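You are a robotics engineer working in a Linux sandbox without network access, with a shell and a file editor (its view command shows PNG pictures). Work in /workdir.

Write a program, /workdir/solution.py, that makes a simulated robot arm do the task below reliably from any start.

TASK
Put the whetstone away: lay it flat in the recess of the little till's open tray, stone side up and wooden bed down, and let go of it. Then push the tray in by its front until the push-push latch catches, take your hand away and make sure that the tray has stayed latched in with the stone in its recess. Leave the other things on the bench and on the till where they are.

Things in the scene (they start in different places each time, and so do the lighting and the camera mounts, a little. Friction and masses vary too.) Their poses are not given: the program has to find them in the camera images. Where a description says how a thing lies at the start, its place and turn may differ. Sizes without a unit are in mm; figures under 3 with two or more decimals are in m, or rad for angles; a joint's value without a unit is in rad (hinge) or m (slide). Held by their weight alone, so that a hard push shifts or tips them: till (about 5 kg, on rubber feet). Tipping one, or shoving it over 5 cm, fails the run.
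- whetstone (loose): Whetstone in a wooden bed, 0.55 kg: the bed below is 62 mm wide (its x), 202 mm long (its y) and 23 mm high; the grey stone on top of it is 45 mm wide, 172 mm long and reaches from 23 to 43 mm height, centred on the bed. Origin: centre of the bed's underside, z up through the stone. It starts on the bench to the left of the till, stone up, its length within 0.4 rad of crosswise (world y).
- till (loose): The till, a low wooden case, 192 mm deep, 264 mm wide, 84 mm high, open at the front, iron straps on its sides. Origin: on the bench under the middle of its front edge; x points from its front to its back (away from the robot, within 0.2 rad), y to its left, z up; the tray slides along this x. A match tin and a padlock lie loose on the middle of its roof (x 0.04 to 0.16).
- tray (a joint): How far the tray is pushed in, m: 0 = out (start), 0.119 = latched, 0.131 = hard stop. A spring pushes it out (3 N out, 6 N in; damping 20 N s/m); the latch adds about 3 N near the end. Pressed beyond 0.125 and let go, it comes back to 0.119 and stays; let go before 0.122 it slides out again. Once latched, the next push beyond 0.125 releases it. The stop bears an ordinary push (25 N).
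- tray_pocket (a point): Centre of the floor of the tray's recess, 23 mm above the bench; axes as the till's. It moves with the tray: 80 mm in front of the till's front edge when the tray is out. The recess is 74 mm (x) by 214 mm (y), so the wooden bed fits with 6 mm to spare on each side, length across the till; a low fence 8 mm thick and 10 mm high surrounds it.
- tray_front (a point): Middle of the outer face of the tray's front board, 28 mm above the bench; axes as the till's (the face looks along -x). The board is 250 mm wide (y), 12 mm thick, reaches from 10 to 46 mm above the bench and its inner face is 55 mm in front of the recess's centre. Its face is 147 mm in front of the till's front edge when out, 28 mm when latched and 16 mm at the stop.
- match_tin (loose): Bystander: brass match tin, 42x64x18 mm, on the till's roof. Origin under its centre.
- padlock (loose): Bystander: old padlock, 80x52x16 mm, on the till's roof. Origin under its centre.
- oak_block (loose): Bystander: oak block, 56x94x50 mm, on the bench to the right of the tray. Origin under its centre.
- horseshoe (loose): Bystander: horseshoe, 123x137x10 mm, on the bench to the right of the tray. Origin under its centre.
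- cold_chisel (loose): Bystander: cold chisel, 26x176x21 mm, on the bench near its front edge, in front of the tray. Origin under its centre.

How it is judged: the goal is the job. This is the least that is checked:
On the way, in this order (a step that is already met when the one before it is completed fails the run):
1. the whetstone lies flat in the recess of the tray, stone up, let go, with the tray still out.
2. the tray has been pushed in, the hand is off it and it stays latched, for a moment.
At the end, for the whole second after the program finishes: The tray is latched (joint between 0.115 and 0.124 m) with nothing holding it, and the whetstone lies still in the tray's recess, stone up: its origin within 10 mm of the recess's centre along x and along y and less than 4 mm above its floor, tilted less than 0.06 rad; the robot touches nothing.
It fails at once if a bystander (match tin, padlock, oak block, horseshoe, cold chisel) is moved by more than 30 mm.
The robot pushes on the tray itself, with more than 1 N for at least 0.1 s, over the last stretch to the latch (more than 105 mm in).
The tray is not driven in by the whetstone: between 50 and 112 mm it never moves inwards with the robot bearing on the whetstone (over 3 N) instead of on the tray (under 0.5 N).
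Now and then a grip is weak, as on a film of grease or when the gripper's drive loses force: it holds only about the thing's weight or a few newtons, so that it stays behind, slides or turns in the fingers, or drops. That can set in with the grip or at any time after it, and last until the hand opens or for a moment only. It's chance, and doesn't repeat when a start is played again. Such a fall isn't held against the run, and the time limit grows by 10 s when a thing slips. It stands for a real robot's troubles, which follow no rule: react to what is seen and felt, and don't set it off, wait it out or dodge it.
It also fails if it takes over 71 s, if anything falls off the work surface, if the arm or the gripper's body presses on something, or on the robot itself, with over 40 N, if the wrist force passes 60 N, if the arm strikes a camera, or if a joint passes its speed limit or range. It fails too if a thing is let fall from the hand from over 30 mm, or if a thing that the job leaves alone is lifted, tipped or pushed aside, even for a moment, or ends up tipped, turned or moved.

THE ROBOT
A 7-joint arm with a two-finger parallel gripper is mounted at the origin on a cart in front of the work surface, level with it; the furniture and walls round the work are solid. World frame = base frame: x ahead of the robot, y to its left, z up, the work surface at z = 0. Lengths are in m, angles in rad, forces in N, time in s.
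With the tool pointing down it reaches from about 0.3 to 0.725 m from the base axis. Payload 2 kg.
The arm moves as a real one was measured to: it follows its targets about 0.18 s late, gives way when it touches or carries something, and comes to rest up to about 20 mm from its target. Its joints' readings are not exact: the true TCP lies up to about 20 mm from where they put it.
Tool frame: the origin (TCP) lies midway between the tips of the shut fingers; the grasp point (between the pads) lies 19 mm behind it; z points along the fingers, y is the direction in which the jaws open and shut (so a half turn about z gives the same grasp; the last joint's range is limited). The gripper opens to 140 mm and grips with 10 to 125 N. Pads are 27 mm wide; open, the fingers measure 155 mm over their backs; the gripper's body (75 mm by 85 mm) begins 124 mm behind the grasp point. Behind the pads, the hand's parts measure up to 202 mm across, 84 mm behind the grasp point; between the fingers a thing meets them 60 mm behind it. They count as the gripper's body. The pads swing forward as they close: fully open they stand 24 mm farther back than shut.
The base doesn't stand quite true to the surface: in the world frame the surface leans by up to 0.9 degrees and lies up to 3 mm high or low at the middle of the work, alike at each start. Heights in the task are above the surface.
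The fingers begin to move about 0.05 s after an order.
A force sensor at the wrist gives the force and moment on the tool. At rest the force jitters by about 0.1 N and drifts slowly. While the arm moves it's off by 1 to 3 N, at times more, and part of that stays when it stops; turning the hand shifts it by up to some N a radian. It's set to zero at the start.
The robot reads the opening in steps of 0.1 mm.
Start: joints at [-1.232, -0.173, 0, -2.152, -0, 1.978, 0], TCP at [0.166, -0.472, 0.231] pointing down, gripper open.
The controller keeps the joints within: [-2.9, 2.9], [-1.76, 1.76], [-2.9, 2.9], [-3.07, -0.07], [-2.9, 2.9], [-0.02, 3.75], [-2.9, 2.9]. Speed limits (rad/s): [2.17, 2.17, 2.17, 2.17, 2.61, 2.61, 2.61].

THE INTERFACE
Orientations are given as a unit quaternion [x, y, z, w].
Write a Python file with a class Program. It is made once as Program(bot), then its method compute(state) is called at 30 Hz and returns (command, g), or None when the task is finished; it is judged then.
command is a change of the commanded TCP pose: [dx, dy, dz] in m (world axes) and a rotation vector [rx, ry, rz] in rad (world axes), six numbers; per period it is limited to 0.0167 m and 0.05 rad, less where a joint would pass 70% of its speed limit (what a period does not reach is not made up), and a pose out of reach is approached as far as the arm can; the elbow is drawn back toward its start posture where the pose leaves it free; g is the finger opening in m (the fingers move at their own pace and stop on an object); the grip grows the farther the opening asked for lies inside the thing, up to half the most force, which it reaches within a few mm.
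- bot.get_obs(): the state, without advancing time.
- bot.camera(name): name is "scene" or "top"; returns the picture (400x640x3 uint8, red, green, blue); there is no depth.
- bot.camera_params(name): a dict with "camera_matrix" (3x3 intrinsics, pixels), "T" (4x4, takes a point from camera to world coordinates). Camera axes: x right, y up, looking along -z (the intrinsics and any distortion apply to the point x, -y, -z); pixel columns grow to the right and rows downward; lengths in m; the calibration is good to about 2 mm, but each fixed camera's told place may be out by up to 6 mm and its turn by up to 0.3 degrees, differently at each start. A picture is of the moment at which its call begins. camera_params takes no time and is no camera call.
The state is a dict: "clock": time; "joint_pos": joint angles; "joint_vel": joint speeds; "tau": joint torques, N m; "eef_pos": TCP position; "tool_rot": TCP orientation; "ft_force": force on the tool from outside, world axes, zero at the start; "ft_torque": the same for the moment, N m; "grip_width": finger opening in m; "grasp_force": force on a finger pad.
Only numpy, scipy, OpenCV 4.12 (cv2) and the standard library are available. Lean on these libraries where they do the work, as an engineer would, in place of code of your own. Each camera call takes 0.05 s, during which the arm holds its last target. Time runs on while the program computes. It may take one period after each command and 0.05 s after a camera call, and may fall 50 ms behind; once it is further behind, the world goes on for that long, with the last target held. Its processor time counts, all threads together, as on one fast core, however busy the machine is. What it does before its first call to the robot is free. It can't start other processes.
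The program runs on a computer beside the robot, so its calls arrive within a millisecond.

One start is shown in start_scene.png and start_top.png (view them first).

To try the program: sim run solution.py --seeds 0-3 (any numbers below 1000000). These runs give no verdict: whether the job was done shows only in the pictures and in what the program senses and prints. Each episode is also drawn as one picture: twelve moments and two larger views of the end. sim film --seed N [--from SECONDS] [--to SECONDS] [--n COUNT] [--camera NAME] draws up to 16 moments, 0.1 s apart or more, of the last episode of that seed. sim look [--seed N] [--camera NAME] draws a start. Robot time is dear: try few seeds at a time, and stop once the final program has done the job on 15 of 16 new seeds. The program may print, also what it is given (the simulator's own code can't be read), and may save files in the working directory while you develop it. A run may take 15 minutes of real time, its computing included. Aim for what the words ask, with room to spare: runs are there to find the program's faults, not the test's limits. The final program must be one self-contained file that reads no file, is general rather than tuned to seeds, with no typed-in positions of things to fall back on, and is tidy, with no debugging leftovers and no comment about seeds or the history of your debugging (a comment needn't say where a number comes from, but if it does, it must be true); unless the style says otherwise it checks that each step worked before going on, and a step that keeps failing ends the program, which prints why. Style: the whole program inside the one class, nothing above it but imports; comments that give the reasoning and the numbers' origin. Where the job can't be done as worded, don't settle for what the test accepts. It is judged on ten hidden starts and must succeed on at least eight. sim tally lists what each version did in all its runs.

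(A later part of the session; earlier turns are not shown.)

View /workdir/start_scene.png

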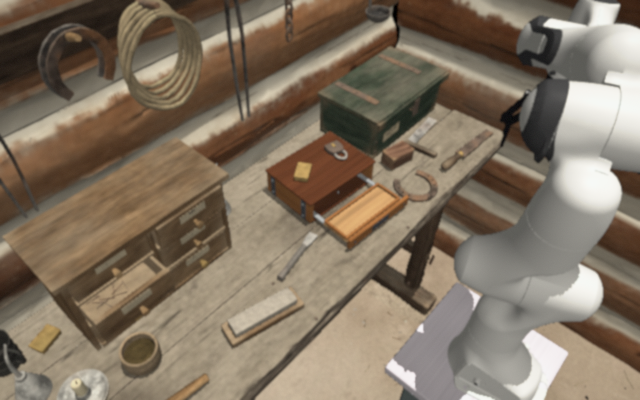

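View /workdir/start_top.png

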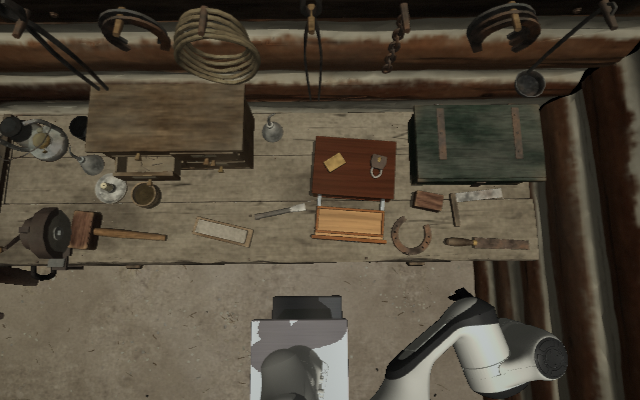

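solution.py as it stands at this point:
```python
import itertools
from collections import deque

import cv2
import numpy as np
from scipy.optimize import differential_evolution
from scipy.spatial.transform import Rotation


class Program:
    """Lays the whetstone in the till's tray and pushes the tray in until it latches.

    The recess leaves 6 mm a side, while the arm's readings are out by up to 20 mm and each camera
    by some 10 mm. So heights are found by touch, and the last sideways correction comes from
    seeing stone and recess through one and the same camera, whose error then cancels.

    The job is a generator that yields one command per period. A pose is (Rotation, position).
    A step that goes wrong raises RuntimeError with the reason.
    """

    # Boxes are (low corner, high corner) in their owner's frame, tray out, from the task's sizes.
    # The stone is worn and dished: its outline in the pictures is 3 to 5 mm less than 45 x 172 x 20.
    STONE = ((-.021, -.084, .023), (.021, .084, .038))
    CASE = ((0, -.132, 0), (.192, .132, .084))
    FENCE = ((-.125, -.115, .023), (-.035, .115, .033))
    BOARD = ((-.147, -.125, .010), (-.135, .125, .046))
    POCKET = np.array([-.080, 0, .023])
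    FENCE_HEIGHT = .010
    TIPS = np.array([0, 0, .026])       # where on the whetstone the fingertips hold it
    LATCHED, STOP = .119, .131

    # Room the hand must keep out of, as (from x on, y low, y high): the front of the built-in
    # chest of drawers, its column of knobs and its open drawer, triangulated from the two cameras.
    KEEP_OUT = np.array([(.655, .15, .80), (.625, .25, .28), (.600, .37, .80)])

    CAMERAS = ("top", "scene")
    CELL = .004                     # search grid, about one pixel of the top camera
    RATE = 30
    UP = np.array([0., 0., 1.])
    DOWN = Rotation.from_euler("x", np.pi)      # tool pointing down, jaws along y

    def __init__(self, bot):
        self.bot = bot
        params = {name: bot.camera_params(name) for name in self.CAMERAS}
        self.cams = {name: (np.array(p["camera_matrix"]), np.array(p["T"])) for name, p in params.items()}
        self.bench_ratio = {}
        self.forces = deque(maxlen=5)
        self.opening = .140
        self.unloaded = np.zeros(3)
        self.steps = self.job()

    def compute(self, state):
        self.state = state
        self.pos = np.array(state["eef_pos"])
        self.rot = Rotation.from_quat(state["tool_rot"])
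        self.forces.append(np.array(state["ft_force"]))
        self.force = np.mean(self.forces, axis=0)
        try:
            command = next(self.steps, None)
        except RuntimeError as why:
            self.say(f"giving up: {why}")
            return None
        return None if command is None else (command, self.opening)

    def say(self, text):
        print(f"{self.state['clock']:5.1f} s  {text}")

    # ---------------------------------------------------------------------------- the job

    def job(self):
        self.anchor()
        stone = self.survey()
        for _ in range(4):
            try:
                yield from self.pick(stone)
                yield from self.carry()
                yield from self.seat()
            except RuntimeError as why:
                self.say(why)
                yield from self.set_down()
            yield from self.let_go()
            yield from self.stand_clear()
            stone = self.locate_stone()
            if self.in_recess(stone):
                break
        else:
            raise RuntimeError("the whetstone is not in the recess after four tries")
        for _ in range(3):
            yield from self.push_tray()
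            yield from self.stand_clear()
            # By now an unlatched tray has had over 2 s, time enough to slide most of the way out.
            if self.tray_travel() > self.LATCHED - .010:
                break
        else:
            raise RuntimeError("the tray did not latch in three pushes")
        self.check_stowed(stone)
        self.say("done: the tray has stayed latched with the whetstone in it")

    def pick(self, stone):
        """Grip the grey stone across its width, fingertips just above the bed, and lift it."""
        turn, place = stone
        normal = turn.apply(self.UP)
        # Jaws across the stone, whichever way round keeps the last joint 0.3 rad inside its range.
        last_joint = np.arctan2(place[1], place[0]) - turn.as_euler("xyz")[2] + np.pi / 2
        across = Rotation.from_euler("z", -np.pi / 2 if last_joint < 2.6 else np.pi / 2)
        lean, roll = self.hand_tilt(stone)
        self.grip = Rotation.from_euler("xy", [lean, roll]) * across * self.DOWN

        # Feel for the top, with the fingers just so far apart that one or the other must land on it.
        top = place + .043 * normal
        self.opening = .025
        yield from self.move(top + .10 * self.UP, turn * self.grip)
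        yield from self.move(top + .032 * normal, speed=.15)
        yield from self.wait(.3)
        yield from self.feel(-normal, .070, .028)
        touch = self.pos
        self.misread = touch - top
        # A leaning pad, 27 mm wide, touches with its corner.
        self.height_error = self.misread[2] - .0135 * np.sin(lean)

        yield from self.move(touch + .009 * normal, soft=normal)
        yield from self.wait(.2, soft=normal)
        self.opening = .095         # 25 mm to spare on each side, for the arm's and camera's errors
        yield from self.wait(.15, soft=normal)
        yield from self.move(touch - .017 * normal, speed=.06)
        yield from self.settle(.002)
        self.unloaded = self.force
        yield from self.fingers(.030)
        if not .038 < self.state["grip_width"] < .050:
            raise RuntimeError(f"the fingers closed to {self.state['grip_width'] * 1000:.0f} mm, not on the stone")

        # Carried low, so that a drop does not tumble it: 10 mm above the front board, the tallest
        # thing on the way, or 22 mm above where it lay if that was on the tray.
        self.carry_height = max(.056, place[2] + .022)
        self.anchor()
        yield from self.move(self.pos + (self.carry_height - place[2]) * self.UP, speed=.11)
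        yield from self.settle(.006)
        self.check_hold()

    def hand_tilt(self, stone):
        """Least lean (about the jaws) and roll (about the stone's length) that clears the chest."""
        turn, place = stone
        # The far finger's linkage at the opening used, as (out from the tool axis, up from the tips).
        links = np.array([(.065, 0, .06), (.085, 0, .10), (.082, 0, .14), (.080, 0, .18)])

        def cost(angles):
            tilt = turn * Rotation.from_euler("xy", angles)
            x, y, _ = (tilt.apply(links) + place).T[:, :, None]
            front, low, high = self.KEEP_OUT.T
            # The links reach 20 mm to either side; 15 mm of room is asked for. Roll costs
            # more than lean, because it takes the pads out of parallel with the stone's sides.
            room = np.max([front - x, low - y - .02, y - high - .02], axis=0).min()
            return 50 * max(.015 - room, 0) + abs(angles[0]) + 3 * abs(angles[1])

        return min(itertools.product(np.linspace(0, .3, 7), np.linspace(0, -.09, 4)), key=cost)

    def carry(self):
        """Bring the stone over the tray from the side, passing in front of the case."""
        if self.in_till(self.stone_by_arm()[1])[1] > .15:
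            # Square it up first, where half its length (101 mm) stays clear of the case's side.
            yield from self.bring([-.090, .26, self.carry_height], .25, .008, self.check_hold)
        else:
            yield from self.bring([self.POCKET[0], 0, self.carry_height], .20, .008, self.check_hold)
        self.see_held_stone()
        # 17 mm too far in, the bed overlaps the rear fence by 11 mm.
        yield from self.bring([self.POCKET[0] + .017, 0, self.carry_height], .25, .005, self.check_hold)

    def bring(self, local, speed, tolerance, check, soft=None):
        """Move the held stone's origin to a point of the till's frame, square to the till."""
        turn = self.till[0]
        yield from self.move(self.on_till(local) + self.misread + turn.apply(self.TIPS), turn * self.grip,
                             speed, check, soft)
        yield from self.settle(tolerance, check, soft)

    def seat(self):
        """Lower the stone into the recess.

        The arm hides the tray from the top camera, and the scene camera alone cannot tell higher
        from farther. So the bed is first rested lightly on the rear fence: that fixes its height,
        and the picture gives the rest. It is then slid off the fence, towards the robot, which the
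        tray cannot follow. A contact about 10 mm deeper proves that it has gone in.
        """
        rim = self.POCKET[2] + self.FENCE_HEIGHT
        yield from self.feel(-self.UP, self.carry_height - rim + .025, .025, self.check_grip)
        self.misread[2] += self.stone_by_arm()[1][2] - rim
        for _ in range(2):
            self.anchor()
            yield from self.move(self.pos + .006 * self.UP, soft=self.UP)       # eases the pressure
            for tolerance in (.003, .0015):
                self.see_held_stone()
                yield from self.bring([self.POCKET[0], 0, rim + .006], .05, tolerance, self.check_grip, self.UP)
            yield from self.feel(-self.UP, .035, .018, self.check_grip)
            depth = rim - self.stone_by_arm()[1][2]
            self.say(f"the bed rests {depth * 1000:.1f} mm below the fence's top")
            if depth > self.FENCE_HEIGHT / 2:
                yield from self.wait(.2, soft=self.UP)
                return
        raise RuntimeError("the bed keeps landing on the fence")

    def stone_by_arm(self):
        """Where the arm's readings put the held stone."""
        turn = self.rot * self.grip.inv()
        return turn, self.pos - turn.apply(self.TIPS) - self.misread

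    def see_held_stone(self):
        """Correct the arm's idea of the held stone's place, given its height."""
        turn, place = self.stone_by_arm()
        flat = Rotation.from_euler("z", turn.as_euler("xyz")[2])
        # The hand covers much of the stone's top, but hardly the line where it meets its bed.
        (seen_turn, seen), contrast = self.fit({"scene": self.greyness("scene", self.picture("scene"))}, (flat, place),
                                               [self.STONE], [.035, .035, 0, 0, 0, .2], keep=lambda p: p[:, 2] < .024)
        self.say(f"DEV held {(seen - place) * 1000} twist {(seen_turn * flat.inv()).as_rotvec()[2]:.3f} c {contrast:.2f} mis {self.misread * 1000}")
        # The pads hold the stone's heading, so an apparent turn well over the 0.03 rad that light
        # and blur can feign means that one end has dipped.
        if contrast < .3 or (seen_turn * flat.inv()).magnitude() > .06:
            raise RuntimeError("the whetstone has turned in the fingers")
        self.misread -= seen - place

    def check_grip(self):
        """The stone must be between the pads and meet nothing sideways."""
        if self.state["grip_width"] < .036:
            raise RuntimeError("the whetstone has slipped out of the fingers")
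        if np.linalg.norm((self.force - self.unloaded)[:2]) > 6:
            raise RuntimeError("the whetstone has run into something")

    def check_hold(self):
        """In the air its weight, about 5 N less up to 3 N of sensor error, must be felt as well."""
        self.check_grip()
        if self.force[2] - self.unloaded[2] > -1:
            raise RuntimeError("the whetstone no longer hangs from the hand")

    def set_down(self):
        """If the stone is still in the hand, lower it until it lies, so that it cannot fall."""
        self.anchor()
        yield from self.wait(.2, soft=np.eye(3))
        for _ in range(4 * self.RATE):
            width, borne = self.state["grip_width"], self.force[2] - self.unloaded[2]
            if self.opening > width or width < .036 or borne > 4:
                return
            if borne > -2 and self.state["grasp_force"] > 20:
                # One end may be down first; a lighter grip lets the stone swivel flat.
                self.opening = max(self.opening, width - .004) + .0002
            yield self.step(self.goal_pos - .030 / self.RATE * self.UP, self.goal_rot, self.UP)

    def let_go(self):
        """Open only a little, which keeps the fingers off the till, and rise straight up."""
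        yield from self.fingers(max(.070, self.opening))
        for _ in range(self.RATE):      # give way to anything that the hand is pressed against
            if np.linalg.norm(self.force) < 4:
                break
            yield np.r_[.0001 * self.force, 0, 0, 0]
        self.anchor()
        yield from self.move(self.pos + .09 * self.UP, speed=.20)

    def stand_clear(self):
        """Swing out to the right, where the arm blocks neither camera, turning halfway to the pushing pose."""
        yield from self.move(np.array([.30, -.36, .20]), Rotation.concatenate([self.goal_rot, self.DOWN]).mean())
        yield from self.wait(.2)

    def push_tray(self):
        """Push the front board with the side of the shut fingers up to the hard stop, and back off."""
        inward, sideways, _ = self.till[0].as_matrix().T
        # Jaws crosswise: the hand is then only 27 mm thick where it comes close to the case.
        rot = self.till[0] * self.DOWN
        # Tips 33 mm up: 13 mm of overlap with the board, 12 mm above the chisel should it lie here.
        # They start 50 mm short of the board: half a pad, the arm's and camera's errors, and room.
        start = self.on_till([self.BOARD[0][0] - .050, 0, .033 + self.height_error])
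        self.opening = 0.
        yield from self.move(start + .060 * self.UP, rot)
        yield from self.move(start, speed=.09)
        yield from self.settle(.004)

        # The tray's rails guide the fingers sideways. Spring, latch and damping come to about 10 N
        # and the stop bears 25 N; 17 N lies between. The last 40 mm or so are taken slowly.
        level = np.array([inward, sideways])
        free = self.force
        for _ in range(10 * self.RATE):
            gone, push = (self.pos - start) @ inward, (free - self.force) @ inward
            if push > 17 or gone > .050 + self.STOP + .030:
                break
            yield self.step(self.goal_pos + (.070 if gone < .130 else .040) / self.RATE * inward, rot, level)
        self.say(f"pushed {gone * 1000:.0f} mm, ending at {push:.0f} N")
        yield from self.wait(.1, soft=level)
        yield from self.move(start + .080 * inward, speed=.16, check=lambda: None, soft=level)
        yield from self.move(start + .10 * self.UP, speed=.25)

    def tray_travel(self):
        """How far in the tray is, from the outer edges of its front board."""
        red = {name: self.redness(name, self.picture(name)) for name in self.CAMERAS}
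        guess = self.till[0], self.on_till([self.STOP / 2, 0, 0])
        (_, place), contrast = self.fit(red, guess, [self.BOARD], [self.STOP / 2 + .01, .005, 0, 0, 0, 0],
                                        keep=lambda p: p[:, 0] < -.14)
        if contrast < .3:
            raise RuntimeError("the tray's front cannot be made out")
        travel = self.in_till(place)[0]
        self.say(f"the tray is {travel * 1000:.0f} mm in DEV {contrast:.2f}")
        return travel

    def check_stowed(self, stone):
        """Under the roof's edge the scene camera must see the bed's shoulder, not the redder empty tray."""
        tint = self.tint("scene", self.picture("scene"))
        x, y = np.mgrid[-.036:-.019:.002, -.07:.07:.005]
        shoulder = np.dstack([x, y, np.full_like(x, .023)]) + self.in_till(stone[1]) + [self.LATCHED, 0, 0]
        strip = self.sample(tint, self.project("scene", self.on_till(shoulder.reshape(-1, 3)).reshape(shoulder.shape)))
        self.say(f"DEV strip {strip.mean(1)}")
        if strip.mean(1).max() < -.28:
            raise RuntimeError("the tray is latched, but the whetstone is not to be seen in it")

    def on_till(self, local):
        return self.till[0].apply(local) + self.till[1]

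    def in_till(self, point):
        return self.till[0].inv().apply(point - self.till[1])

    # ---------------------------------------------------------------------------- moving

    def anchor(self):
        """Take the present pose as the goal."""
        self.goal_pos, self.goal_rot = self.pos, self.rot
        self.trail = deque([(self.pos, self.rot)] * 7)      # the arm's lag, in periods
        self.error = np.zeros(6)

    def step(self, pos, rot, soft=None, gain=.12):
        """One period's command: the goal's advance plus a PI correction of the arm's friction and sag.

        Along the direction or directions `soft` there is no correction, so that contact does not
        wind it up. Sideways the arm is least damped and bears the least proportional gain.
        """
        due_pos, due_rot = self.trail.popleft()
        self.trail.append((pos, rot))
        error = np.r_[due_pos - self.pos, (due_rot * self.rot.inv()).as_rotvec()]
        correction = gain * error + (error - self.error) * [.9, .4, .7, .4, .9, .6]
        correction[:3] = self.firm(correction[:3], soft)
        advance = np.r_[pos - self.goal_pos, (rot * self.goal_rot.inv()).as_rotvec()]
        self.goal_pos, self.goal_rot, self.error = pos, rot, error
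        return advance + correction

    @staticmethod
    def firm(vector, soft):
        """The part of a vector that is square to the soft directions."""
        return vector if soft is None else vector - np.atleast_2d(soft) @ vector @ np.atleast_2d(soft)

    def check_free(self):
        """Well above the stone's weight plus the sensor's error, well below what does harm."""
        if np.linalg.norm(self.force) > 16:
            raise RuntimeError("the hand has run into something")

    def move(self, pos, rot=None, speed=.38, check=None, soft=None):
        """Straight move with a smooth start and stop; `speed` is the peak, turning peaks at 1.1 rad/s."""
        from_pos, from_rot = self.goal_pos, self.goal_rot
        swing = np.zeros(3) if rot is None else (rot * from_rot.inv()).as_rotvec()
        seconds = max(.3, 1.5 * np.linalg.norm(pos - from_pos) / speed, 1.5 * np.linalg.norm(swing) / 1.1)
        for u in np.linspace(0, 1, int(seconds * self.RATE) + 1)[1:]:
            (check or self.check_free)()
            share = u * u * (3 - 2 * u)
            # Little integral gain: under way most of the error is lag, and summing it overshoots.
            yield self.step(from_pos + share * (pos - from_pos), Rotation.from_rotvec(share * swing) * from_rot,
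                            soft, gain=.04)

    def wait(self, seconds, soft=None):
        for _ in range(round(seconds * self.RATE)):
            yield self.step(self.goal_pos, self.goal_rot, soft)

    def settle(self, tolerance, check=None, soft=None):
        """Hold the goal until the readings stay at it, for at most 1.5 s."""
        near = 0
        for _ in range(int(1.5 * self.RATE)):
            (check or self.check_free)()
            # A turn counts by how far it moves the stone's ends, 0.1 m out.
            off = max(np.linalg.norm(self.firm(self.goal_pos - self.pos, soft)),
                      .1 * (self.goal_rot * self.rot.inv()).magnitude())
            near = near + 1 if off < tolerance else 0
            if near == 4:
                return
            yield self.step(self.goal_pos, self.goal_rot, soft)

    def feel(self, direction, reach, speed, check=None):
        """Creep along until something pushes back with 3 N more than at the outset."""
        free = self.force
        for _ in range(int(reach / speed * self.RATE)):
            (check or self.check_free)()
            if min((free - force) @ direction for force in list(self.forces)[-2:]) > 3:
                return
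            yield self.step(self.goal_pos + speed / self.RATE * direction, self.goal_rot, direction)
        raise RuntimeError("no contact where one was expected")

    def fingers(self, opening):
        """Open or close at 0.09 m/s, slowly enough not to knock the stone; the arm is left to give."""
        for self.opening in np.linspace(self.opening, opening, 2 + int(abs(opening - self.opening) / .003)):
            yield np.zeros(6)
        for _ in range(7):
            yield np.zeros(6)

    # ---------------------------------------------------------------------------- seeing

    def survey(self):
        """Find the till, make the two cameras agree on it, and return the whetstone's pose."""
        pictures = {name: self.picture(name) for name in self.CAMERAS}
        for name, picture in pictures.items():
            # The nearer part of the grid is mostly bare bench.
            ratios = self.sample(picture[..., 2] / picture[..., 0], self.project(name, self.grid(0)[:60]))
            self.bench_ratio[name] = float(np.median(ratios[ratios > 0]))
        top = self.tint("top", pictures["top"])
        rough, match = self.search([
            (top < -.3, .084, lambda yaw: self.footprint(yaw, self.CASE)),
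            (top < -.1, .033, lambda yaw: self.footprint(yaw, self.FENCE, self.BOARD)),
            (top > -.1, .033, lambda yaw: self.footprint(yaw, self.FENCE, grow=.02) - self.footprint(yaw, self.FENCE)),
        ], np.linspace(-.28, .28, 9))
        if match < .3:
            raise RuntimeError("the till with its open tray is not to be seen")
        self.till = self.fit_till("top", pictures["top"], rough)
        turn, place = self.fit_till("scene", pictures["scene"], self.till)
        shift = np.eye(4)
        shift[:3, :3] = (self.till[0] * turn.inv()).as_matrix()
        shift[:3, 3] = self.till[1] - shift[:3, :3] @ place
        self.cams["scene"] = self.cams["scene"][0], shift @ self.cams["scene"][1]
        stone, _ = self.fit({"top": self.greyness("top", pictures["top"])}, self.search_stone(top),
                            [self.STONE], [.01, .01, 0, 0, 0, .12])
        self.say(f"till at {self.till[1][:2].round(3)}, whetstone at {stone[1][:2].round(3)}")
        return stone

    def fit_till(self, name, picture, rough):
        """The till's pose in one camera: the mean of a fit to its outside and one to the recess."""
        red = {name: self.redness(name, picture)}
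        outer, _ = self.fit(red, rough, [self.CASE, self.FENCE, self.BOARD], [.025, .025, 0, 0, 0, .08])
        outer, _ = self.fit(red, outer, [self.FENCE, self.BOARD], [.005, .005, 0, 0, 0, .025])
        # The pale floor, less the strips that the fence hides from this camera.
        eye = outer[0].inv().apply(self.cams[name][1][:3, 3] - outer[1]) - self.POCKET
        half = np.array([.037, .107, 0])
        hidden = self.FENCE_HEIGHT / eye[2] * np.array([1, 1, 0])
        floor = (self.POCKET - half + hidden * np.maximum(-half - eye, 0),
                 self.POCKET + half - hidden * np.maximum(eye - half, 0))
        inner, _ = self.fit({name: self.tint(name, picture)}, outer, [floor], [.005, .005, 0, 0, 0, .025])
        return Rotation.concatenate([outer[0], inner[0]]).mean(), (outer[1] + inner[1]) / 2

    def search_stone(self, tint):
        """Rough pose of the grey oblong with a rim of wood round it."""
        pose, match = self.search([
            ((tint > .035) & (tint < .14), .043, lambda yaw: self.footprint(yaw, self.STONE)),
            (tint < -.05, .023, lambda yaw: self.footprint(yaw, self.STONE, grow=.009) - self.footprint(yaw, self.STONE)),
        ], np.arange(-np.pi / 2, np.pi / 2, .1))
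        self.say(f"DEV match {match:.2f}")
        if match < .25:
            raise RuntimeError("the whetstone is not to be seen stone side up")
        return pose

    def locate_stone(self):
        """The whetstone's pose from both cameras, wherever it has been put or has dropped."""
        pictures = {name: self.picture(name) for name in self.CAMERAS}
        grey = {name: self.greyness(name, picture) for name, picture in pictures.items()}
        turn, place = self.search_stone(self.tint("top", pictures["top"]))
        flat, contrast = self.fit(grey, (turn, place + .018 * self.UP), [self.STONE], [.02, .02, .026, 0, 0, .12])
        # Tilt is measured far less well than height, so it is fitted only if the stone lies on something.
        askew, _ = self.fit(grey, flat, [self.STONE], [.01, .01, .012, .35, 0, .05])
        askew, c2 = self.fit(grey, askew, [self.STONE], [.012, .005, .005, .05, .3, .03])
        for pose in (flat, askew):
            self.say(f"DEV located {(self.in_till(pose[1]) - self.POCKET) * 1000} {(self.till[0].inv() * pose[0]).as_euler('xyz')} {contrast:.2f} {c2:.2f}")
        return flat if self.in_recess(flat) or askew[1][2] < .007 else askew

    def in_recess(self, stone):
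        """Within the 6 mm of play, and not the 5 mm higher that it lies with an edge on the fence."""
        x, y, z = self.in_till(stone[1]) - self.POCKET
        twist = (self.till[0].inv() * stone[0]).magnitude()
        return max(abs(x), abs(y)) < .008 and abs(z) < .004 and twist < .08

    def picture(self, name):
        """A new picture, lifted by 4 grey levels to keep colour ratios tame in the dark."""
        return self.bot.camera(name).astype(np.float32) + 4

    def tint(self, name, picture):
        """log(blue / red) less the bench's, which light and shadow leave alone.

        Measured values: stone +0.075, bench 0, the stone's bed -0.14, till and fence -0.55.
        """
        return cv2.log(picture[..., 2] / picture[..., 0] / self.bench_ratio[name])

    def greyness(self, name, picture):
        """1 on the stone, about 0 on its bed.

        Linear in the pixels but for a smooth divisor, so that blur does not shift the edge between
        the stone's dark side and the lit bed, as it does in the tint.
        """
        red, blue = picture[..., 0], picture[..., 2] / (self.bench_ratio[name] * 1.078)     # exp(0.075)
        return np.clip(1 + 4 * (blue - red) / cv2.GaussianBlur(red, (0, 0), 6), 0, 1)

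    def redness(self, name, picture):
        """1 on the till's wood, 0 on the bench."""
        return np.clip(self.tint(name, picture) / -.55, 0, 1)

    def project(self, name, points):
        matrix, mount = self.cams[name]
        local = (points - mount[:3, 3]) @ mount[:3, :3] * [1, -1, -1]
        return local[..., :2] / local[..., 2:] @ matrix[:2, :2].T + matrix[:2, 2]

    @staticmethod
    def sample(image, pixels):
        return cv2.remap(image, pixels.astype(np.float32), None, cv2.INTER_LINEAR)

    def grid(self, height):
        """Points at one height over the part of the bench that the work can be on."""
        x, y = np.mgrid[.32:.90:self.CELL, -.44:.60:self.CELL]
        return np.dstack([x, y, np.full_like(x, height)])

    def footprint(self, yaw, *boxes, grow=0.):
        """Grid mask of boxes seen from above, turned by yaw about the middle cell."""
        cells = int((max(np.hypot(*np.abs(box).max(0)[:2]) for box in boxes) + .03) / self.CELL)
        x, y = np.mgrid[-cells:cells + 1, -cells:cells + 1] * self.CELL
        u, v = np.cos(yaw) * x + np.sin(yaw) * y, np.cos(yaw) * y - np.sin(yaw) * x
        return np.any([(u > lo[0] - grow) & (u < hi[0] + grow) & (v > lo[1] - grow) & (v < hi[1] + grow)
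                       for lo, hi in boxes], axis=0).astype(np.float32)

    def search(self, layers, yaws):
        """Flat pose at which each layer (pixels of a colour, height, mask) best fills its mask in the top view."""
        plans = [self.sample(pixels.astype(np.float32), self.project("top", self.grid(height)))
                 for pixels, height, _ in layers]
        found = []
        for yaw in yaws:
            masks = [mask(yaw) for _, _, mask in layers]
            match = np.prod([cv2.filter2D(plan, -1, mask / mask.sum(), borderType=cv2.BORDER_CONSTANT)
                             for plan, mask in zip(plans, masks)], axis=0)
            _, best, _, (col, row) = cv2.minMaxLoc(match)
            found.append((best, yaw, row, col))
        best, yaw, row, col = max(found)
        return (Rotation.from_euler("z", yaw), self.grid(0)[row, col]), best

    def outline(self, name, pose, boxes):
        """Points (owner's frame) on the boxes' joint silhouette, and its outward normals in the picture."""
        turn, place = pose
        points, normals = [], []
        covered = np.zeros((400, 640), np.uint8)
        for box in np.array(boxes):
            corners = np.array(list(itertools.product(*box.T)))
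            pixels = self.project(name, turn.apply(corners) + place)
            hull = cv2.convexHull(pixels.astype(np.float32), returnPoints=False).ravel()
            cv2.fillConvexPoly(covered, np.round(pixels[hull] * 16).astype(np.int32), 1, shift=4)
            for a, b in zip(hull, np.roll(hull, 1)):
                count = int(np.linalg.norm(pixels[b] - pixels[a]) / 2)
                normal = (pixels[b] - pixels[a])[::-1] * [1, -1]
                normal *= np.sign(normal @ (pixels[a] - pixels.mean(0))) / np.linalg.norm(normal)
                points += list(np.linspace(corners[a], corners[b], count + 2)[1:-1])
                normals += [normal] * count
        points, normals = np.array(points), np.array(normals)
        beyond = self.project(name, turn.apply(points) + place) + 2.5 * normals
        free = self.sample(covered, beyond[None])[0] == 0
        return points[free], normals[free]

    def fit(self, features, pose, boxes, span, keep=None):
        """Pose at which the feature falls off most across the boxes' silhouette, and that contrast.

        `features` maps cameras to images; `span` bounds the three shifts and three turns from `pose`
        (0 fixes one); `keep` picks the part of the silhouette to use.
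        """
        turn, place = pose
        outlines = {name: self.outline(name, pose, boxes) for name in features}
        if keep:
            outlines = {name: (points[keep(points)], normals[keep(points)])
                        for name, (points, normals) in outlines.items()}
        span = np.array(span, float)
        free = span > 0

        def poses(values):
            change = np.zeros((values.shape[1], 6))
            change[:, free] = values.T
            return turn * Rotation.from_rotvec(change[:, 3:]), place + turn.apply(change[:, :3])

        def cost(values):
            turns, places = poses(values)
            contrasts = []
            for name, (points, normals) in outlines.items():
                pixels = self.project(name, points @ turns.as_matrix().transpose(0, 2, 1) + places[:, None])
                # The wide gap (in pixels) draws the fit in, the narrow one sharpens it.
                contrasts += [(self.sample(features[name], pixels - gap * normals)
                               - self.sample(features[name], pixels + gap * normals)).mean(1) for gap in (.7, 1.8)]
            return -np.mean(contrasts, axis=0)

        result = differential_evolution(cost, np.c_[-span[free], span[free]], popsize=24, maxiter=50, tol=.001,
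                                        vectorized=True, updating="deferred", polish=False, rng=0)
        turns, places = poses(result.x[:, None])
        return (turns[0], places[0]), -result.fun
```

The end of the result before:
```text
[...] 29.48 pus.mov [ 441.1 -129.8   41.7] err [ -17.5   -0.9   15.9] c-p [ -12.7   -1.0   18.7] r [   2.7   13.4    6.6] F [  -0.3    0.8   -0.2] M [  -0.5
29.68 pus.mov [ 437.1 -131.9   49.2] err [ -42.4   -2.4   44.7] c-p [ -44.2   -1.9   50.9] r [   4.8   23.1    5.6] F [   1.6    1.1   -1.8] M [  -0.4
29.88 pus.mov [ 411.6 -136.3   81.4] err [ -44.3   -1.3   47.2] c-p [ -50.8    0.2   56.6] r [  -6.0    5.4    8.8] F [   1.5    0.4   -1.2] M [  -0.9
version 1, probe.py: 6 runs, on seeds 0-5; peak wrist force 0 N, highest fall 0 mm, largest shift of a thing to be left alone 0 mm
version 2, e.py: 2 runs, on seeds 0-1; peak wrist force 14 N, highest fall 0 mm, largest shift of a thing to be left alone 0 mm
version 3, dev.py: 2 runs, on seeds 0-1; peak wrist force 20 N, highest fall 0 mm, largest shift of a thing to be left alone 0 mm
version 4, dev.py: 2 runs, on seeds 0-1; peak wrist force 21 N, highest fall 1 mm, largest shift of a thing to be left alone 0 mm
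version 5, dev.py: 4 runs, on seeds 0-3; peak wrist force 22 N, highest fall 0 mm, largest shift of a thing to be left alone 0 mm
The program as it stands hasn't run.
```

```bash
cd /workdir; python3 - <<'E'
s=open('solution.py').read()
def rep(a,b):
    global s
    assert s.count(a)==1,a
    s=s.replace(a,b)
rep('''        for _ in range(3):
            yield from self.push_tray()
''','''        # Spring, latch and damping come to about 11 N and the stop bears 25 N.
        for force in (17, 20, 23):
            yield from self.push_tray(force)
''')
rep("def push_tray(self):","def push_tray(self, force):")
rep('''        # The tray's rails guide the fingers sideways. Spring, latch and damping come to about 10 N
        # and the stop bears 25 N; 17 N lies between. The last 40 mm or so are taken slowly.
''','''        # The tray's rails guide the fingers sideways. The last 40 mm or so are taken slowly.
''')
rep("push > 17","push > force")
open('solution.py','w').write(s)
E
cat > faults.py <<'E'
    def fault(s,r):
        m=s.mem;k=round(s.till[1][0]*100),round(-s.till[1][1]*100);t=s.state['clock'];kind=KIND(k)
        if 't' not in m and len(s.names)>1:
            y=s.in_till(s.pos)[1];ph=s.names[1]
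            if (kind=='mid' and ph=='carry' and y<.36) or (kind=='edge' and ph=='carry' and y<.17) or (kind=='over' and ph=='carry' and y<.06) or (kind=='fence' and ph=='seat' and s.names[-1]=='move') or (kind=='turn' and ph=='carry'):
                m['t']=t;m['w']=s.state['grip_width'];s.say('FAULT '+kind)
        if 't' in m and kind=='turn':
            if t<m['t']+1.0:
                m['g']=m.get('g',m['w']-.001)+(.0001 if s.state['grasp_force']>8 else -.00005)
                print('g %.4f w %.4f f %.1f'%(m['g'],s.state['grip_width'],s.state['grasp_force']),s.state['ft_torque']);return r[0],m['g']
        elif 't' in m and t<m['t']+.35: return r[0],.048
        return r
    def survey(s):
        st=Base.survey(s)
        if KIND((round(s.till[1][0]*100),round(-s.till[1][1]*100)))=='turn': st=st[0],st[1]+st[0].apply([0,.02,0])
        return st
E
(cat solution.py devtail.py faults.py; echo "KIND=lambda k:{(63,13):'edge',(55,12):'turn',(55,11):'turn',(62,16):'fence',(55,14):'over'}[k]") > dev.py; sim run dev.py --seeds 0-3
```

```text
seed 0: ran (57.01 s, 1.02 s of it while the program computed)
  peaks (forces smoothed over 0.04 s; joint_speed as a share of its limit): {'wrist_N': 22.06, 'joint_speed': 0.66}
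  printed:
      0.0 s  DEV match 0.59
      0.0 s  till at [ 0.632 -0.126], whetstone at [0.569 0.251]
      0.0 s  tilt [0.2 0. ] yaw 0.10
      9.3 s  the whetstone has slipped out of the fingers
     13.8 s  DEV match 0.60
     13.8 s  DEV located [ 19.891 376.646 -18.689] [0.    0.    0.079] 0.51 0.51
     13.8 s  DEV located [ 20.601 377.447 -18.732] [ 0.015 -0.023  0.084] 0.51 0.51
     13.8 s  tilt [0.25 0.  ] yaw 0.10
     23.4 s  DEV held [-5.97   0.927  0.   ] twist -0.006 c 0.58 mis [0.435 0.555 6.155]
     24.3 s  FAULT edge
     24.5 s  the whetstone no longer hangs from the hand
     28.0 s  DEV match 0.64
     28.0 s  DEV located [  4.372 149.399  -3.519] [0.    0.    0.106] 0.47 0.55
     28.0 s  DEV located [  0.777 140.521   6.521] [-0.273  0.053  0.022] 0.47 0.55
     28.0 s  tilt [0. 0.] yaw 0.05
     37.5 s  DEV held [-5.85   3.891  0.   ] twist -0.002 c 0.49 mis [0.621 1.271 3.366]
     39.4 s  DEV held [ 3.723 -4.147  0.   ] twist -0.002 c 0.49 mis [ 6.471 -2.619  9.9  ]
     40.8 s  DEV held [-0.505 -0.117  0.   ] twist -0.008 c 0.51 mis [2.748 1.528 9.9  ]
     42.5 s  the bed rests 8.8 mm below the fence's top
     45.6 s  DEV match 0.65
     45.6 s  DEV located [0.87  3.344 2.608] [0.    0.    0.011] 0.57 0.57
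     45.6 s  DEV located [-0.952  3.148  2.106] [0.006 0.063 0.015] 0.57 0.57
     52.1 s  pushed 170 mm, ending at 17 N
     55.6 s  the tray is 120 mm in DEV 0.56
     55.6 s  DEV strip [-0.195 -0.185 -0.172 -0.162 -0.159 -0.174 -0.213 -0.282 -0.371]
     55.6 s  done: the tray has stayed latched with the whetstone in it
    logs/r_632_126.pkl
seed 1: ran (45.67 s, 0.9 s of it while the program computed)
  peaks (forces smoothed over 0.04 s; joint_speed as a share of its limit): {'wrist_N': 20.77, 'joint_speed': 0.63}
  printed:
      0.0 s  DEV match 0.62
      0.0 s  till at [ 0.553 -0.115], whetstone at [0.503 0.343]
      0.0 s  tilt [0. 0.] yaw 0.08
      9.8 s  the whetstone has slipped out of the fingers
     14.6 s  DEV match 0.61
     14.6 s  DEV located [ 73.431 460.487 -16.304] [ 0.     0.    -0.021] 0.54 0.54
     14.6 s  DEV located [ 73.311 460.26  -16.537] [ 0.003  0.009 -0.021] 0.54 0.54
     14.6 s  tilt [0. 0.] yaw 0.10
     23.9 s  FAULT turn
    g 0.0409 w 0.0418 f 62.0 [ 0.087 -0.11  -0.004]
    g 0.0410 w 0.0418 f 62.0 [ 0.088 -0.086  0.004]
    g 0.0411 w 0.0418 f 62.0 [ 0.153 -0.136  0.003]
    g 0.0412 w 0.0418 f 62.0 [ 0.067 -0.023  0.002]
    g 0.0413 w 0.0418 f 62.0 [ 0.094 -0.017  0.002]
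    g 0.0414 w 0.0418 f 62.0 [ 0.18  -0.091 -0.001]
    g 0.0415 w 0.0418 f 61.3 [ 0.211 -0.092 -0.001]
    g 0.0416 w 0.0420 f 60.0 [ 0.262 -0.105 -0.002]
    g 0.0417 w 0.0420 f 58.4 [ 0.216 -0.045 -0.004]
    g 0.0418 w 0.0421 f 56.8 [ 0.3   -0.144  0.001]
    g 0.0419 w 0.0421 f 55.2 [ 0.321 -0.172  0.004]
    g 0.0420 w 0.0422 f 53.7 [ 0.346 -0.195  0.001]
    g 0.0421 w 0.0424 f 52.1 [ 0.38  -0.23  -0.002]
    g 0.0422 w 0.0424 f 50.5 [ 0.394 -0.271  0.003]
    g 0.0423 w 0.0425 f 48.9 [ 0.421 -0.29   0.001]
    g 0.0424 w 0.0426 f 47.3 [ 0.391 -0.246 -0.   ]
    g 0.0425 w 0.0426 f 45.7 [ 0.373 -0.22  -0.005]
    g 0.0426 w 0.0428 f 44.1 [ 0.368 -0.219 -0.001]
    g 0.0427 w 0.0428 f 42.5 [ 0.359 -0.219  0.004]
    g 0.0428 w 0.0429 f 40.9 [ 0.352 -0.227  0.001]
    g 0.0429 w 0.0431 f 39.4 [ 0.327 -0.239 -0.001]
    g 0.0430 w 0.0431 f 37.8 [ 0.301 -0.246  0.005]
    g 0.0431 w 0.0432 f 36.2 [ 0.262 -0.25   0.005]
    g 0.0432 w 0.0433 f 34.6 [ 0.233 -0.25   0.003]
    g 0.0433 w 0.0433 f 33.0 [ 0.194 -0.235  0.002]
    g 0.0434 w 0.0435 f 31.4 [ 0.146 -0.214  0.006]
    g 0.0435 w 0.0435 f 29.9 [ 0.107 -0.197  0.002]
    g 0.0436 w 0.0436 f 28.3 [ 0.075 -0.169  0.006]
    g 0.0437 w 0.0437 f 26.7 [ 0.031 -0.158  0.002]
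    g 0.0438 w 0.0437 f 25.2 [ 0.017 -0.134  0.002]
     25.4 s  DEV held [-14.936   0.092   0.   ] twist 0.025 c 0.66 mis [0.544 0.38  1.503]
     28.5 s  DEV held [6.293 4.382 0.   ] twist 0.019 c 0.62 mis [15.48   0.288  9.671]
     30.0 s  DEV held [-0.459 -0.754  0.   ] twist 0.026 c 0.63 mis [ 9.187 -4.094  9.671]
     31.2 s  the bed rests 10.4 mm below the fence's top
     34.2 s  DEV match 0.67
     34.2 s  DEV located [0.412 2.644 1.16 ] [0.    0.    0.014] 0.67 0.67
     34.2 s  DEV located [-1.715  2.275  1.003] [-0.002  0.071  0.011] 0.67 0.67
     40.8 s  pushed 177 mm, ending at 17 N
     44.2 s  the tray is 121 mm in DEV 0.65
     44.2 s  DEV strip [-0.239 -0.219 -0.205 -0.215 -0.259 -0.343 -0.446 -0.531 -0.569]
     44.2 s  done: the tray has stayed latched with the whetstone in it
    logs/r_553_115.pkl
seed 2: ran (32.02 s, 0.56 s of it while the program computed)
  peaks (forces smoothed over 0.04 s; joint_speed as a share of its limit): {'wrist_N': 21.02, 'joint_speed': 0.58}
  printed:
      0.0 s  DEV match 0.65
      0.0 s  till at [ 0.617 -0.162], whetstone at [0.543 0.347]
      0.0 s  tilt [0.15 0.  ] yaw 0.00
     11.3 s  DEV held [-5.2   -3.973  0.   ] twist -0.001 c 0.71 mis [-0.29  -1.196  9.772]
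     14.7 s  FAULT fence
     15.0 s  DEV held [2.589 4.539 0.   ] twist -0.002 c 0.65 mis [4.91  2.777 8.553]
     16.2 s  DEV held [1.015 1.131 0.   ] twist 0.001 c 0.68 mis [ 2.32  -1.761  8.553]
     17.5 s  the bed rests 9.5 mm below the fence's top
     20.5 s  DEV match 0.65
     20.5 s  DEV located [-0.173  2.015  2.329] [0.    0.    0.013] 0.60 0.60
     20.5 s  DEV located [-0.811  2.633  2.726] [0.008 0.022 0.013] 0.60 0.60
     27.1 s  pushed 171 mm, ending at 17 N
     30.6 s  the tray is 121 mm in DEV 0.64
     30.6 s  DEV strip [-0.235 -0.22  -0.202 -0.172 -0.131 -0.084 -0.047 -0.041 -0.085]
     30.6 s  done: the tray has stayed latched with the whetstone in it
    logs/r_617_162.pkl
seed 3: ran (44.02 s, 0.8 s of it while the program computed)
  peaks (forces smoothed over 0.04 s; joint_speed as a share of its limit): {'wrist_N': 20.45, 'joint_speed': 0.7}
  printed:
      0.0 s  DEV match 0.58
      0.0 s  till at [ 0.551 -0.142], whetstone at [0.557 0.224]
      0.0 s  tilt [0.3 0. ] yaw 0.27
     10.9 s  DEV held [-9.46  -4.027  0.   ] twist 0.005 c 0.67 mis [-0.268 -0.024  9.745]
     12.3 s  FAULT over
     12.5 s  the whetstone no longer hangs from the hand
     15.6 s  DEV match 0.62
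     15.6 s  DEV located [19.074 28.221 14.995] [0.    0.    0.002] 0.57 0.57
     15.6 s  DEV located [18.433 27.842 15.055] [-0.011  0.021  0.001] 0.57 0.57
     15.6 s  tilt [0. 0.] yaw 0.03
     23.9 s  DEV held [-10.154   2.906   0.   ] twist 0.010 c 0.53 mis [0.112 0.169 1.552]
     26.8 s  DEV held [ 3.401 -4.795  0.   ] twist 0.002 c 0.49 mis [10.265 -2.737  8.971]
     28.1 s  DEV held [-0.745 -0.625  0.   ] twist -0.001 c 0.51 mis [6.865 2.058 8.971]
     29.9 s  the bed rests 8.8 mm below the fence's top
     32.8 s  DEV match 0.66
     32.8 s  DEV located [2.342 1.734 0.875] [0.    0.    0.003] 0.62 0.63
     32.8 s  DEV located [-0.862  1.192  0.776] [-0.007  0.111  0.   ] 0.62 0.63
     39.3 s  pushed 174 mm, ending at 17 N
     42.6 s  the tray is 121 mm in DEV 0.65
     42.6 s  DEV strip [-0.237 -0.213 -0.199 -0.212 -0.263 -0.356 -0.461 -0.54  -0.579]
     42.6 s  done: the tray has stayed latched with the whetstone in it
    logs/r_551_141.pkl
seed 0 drawn, picture: /workdir/pics/film_20_0.png
seed 1 drawn, picture: /workdir/pics/film_20_1.png
seed 2 drawn, picture: /workdir/pics/film_20_2.png
seed 3 drawn, picture: /workdir/pics/film_20_3.png
4 run
```

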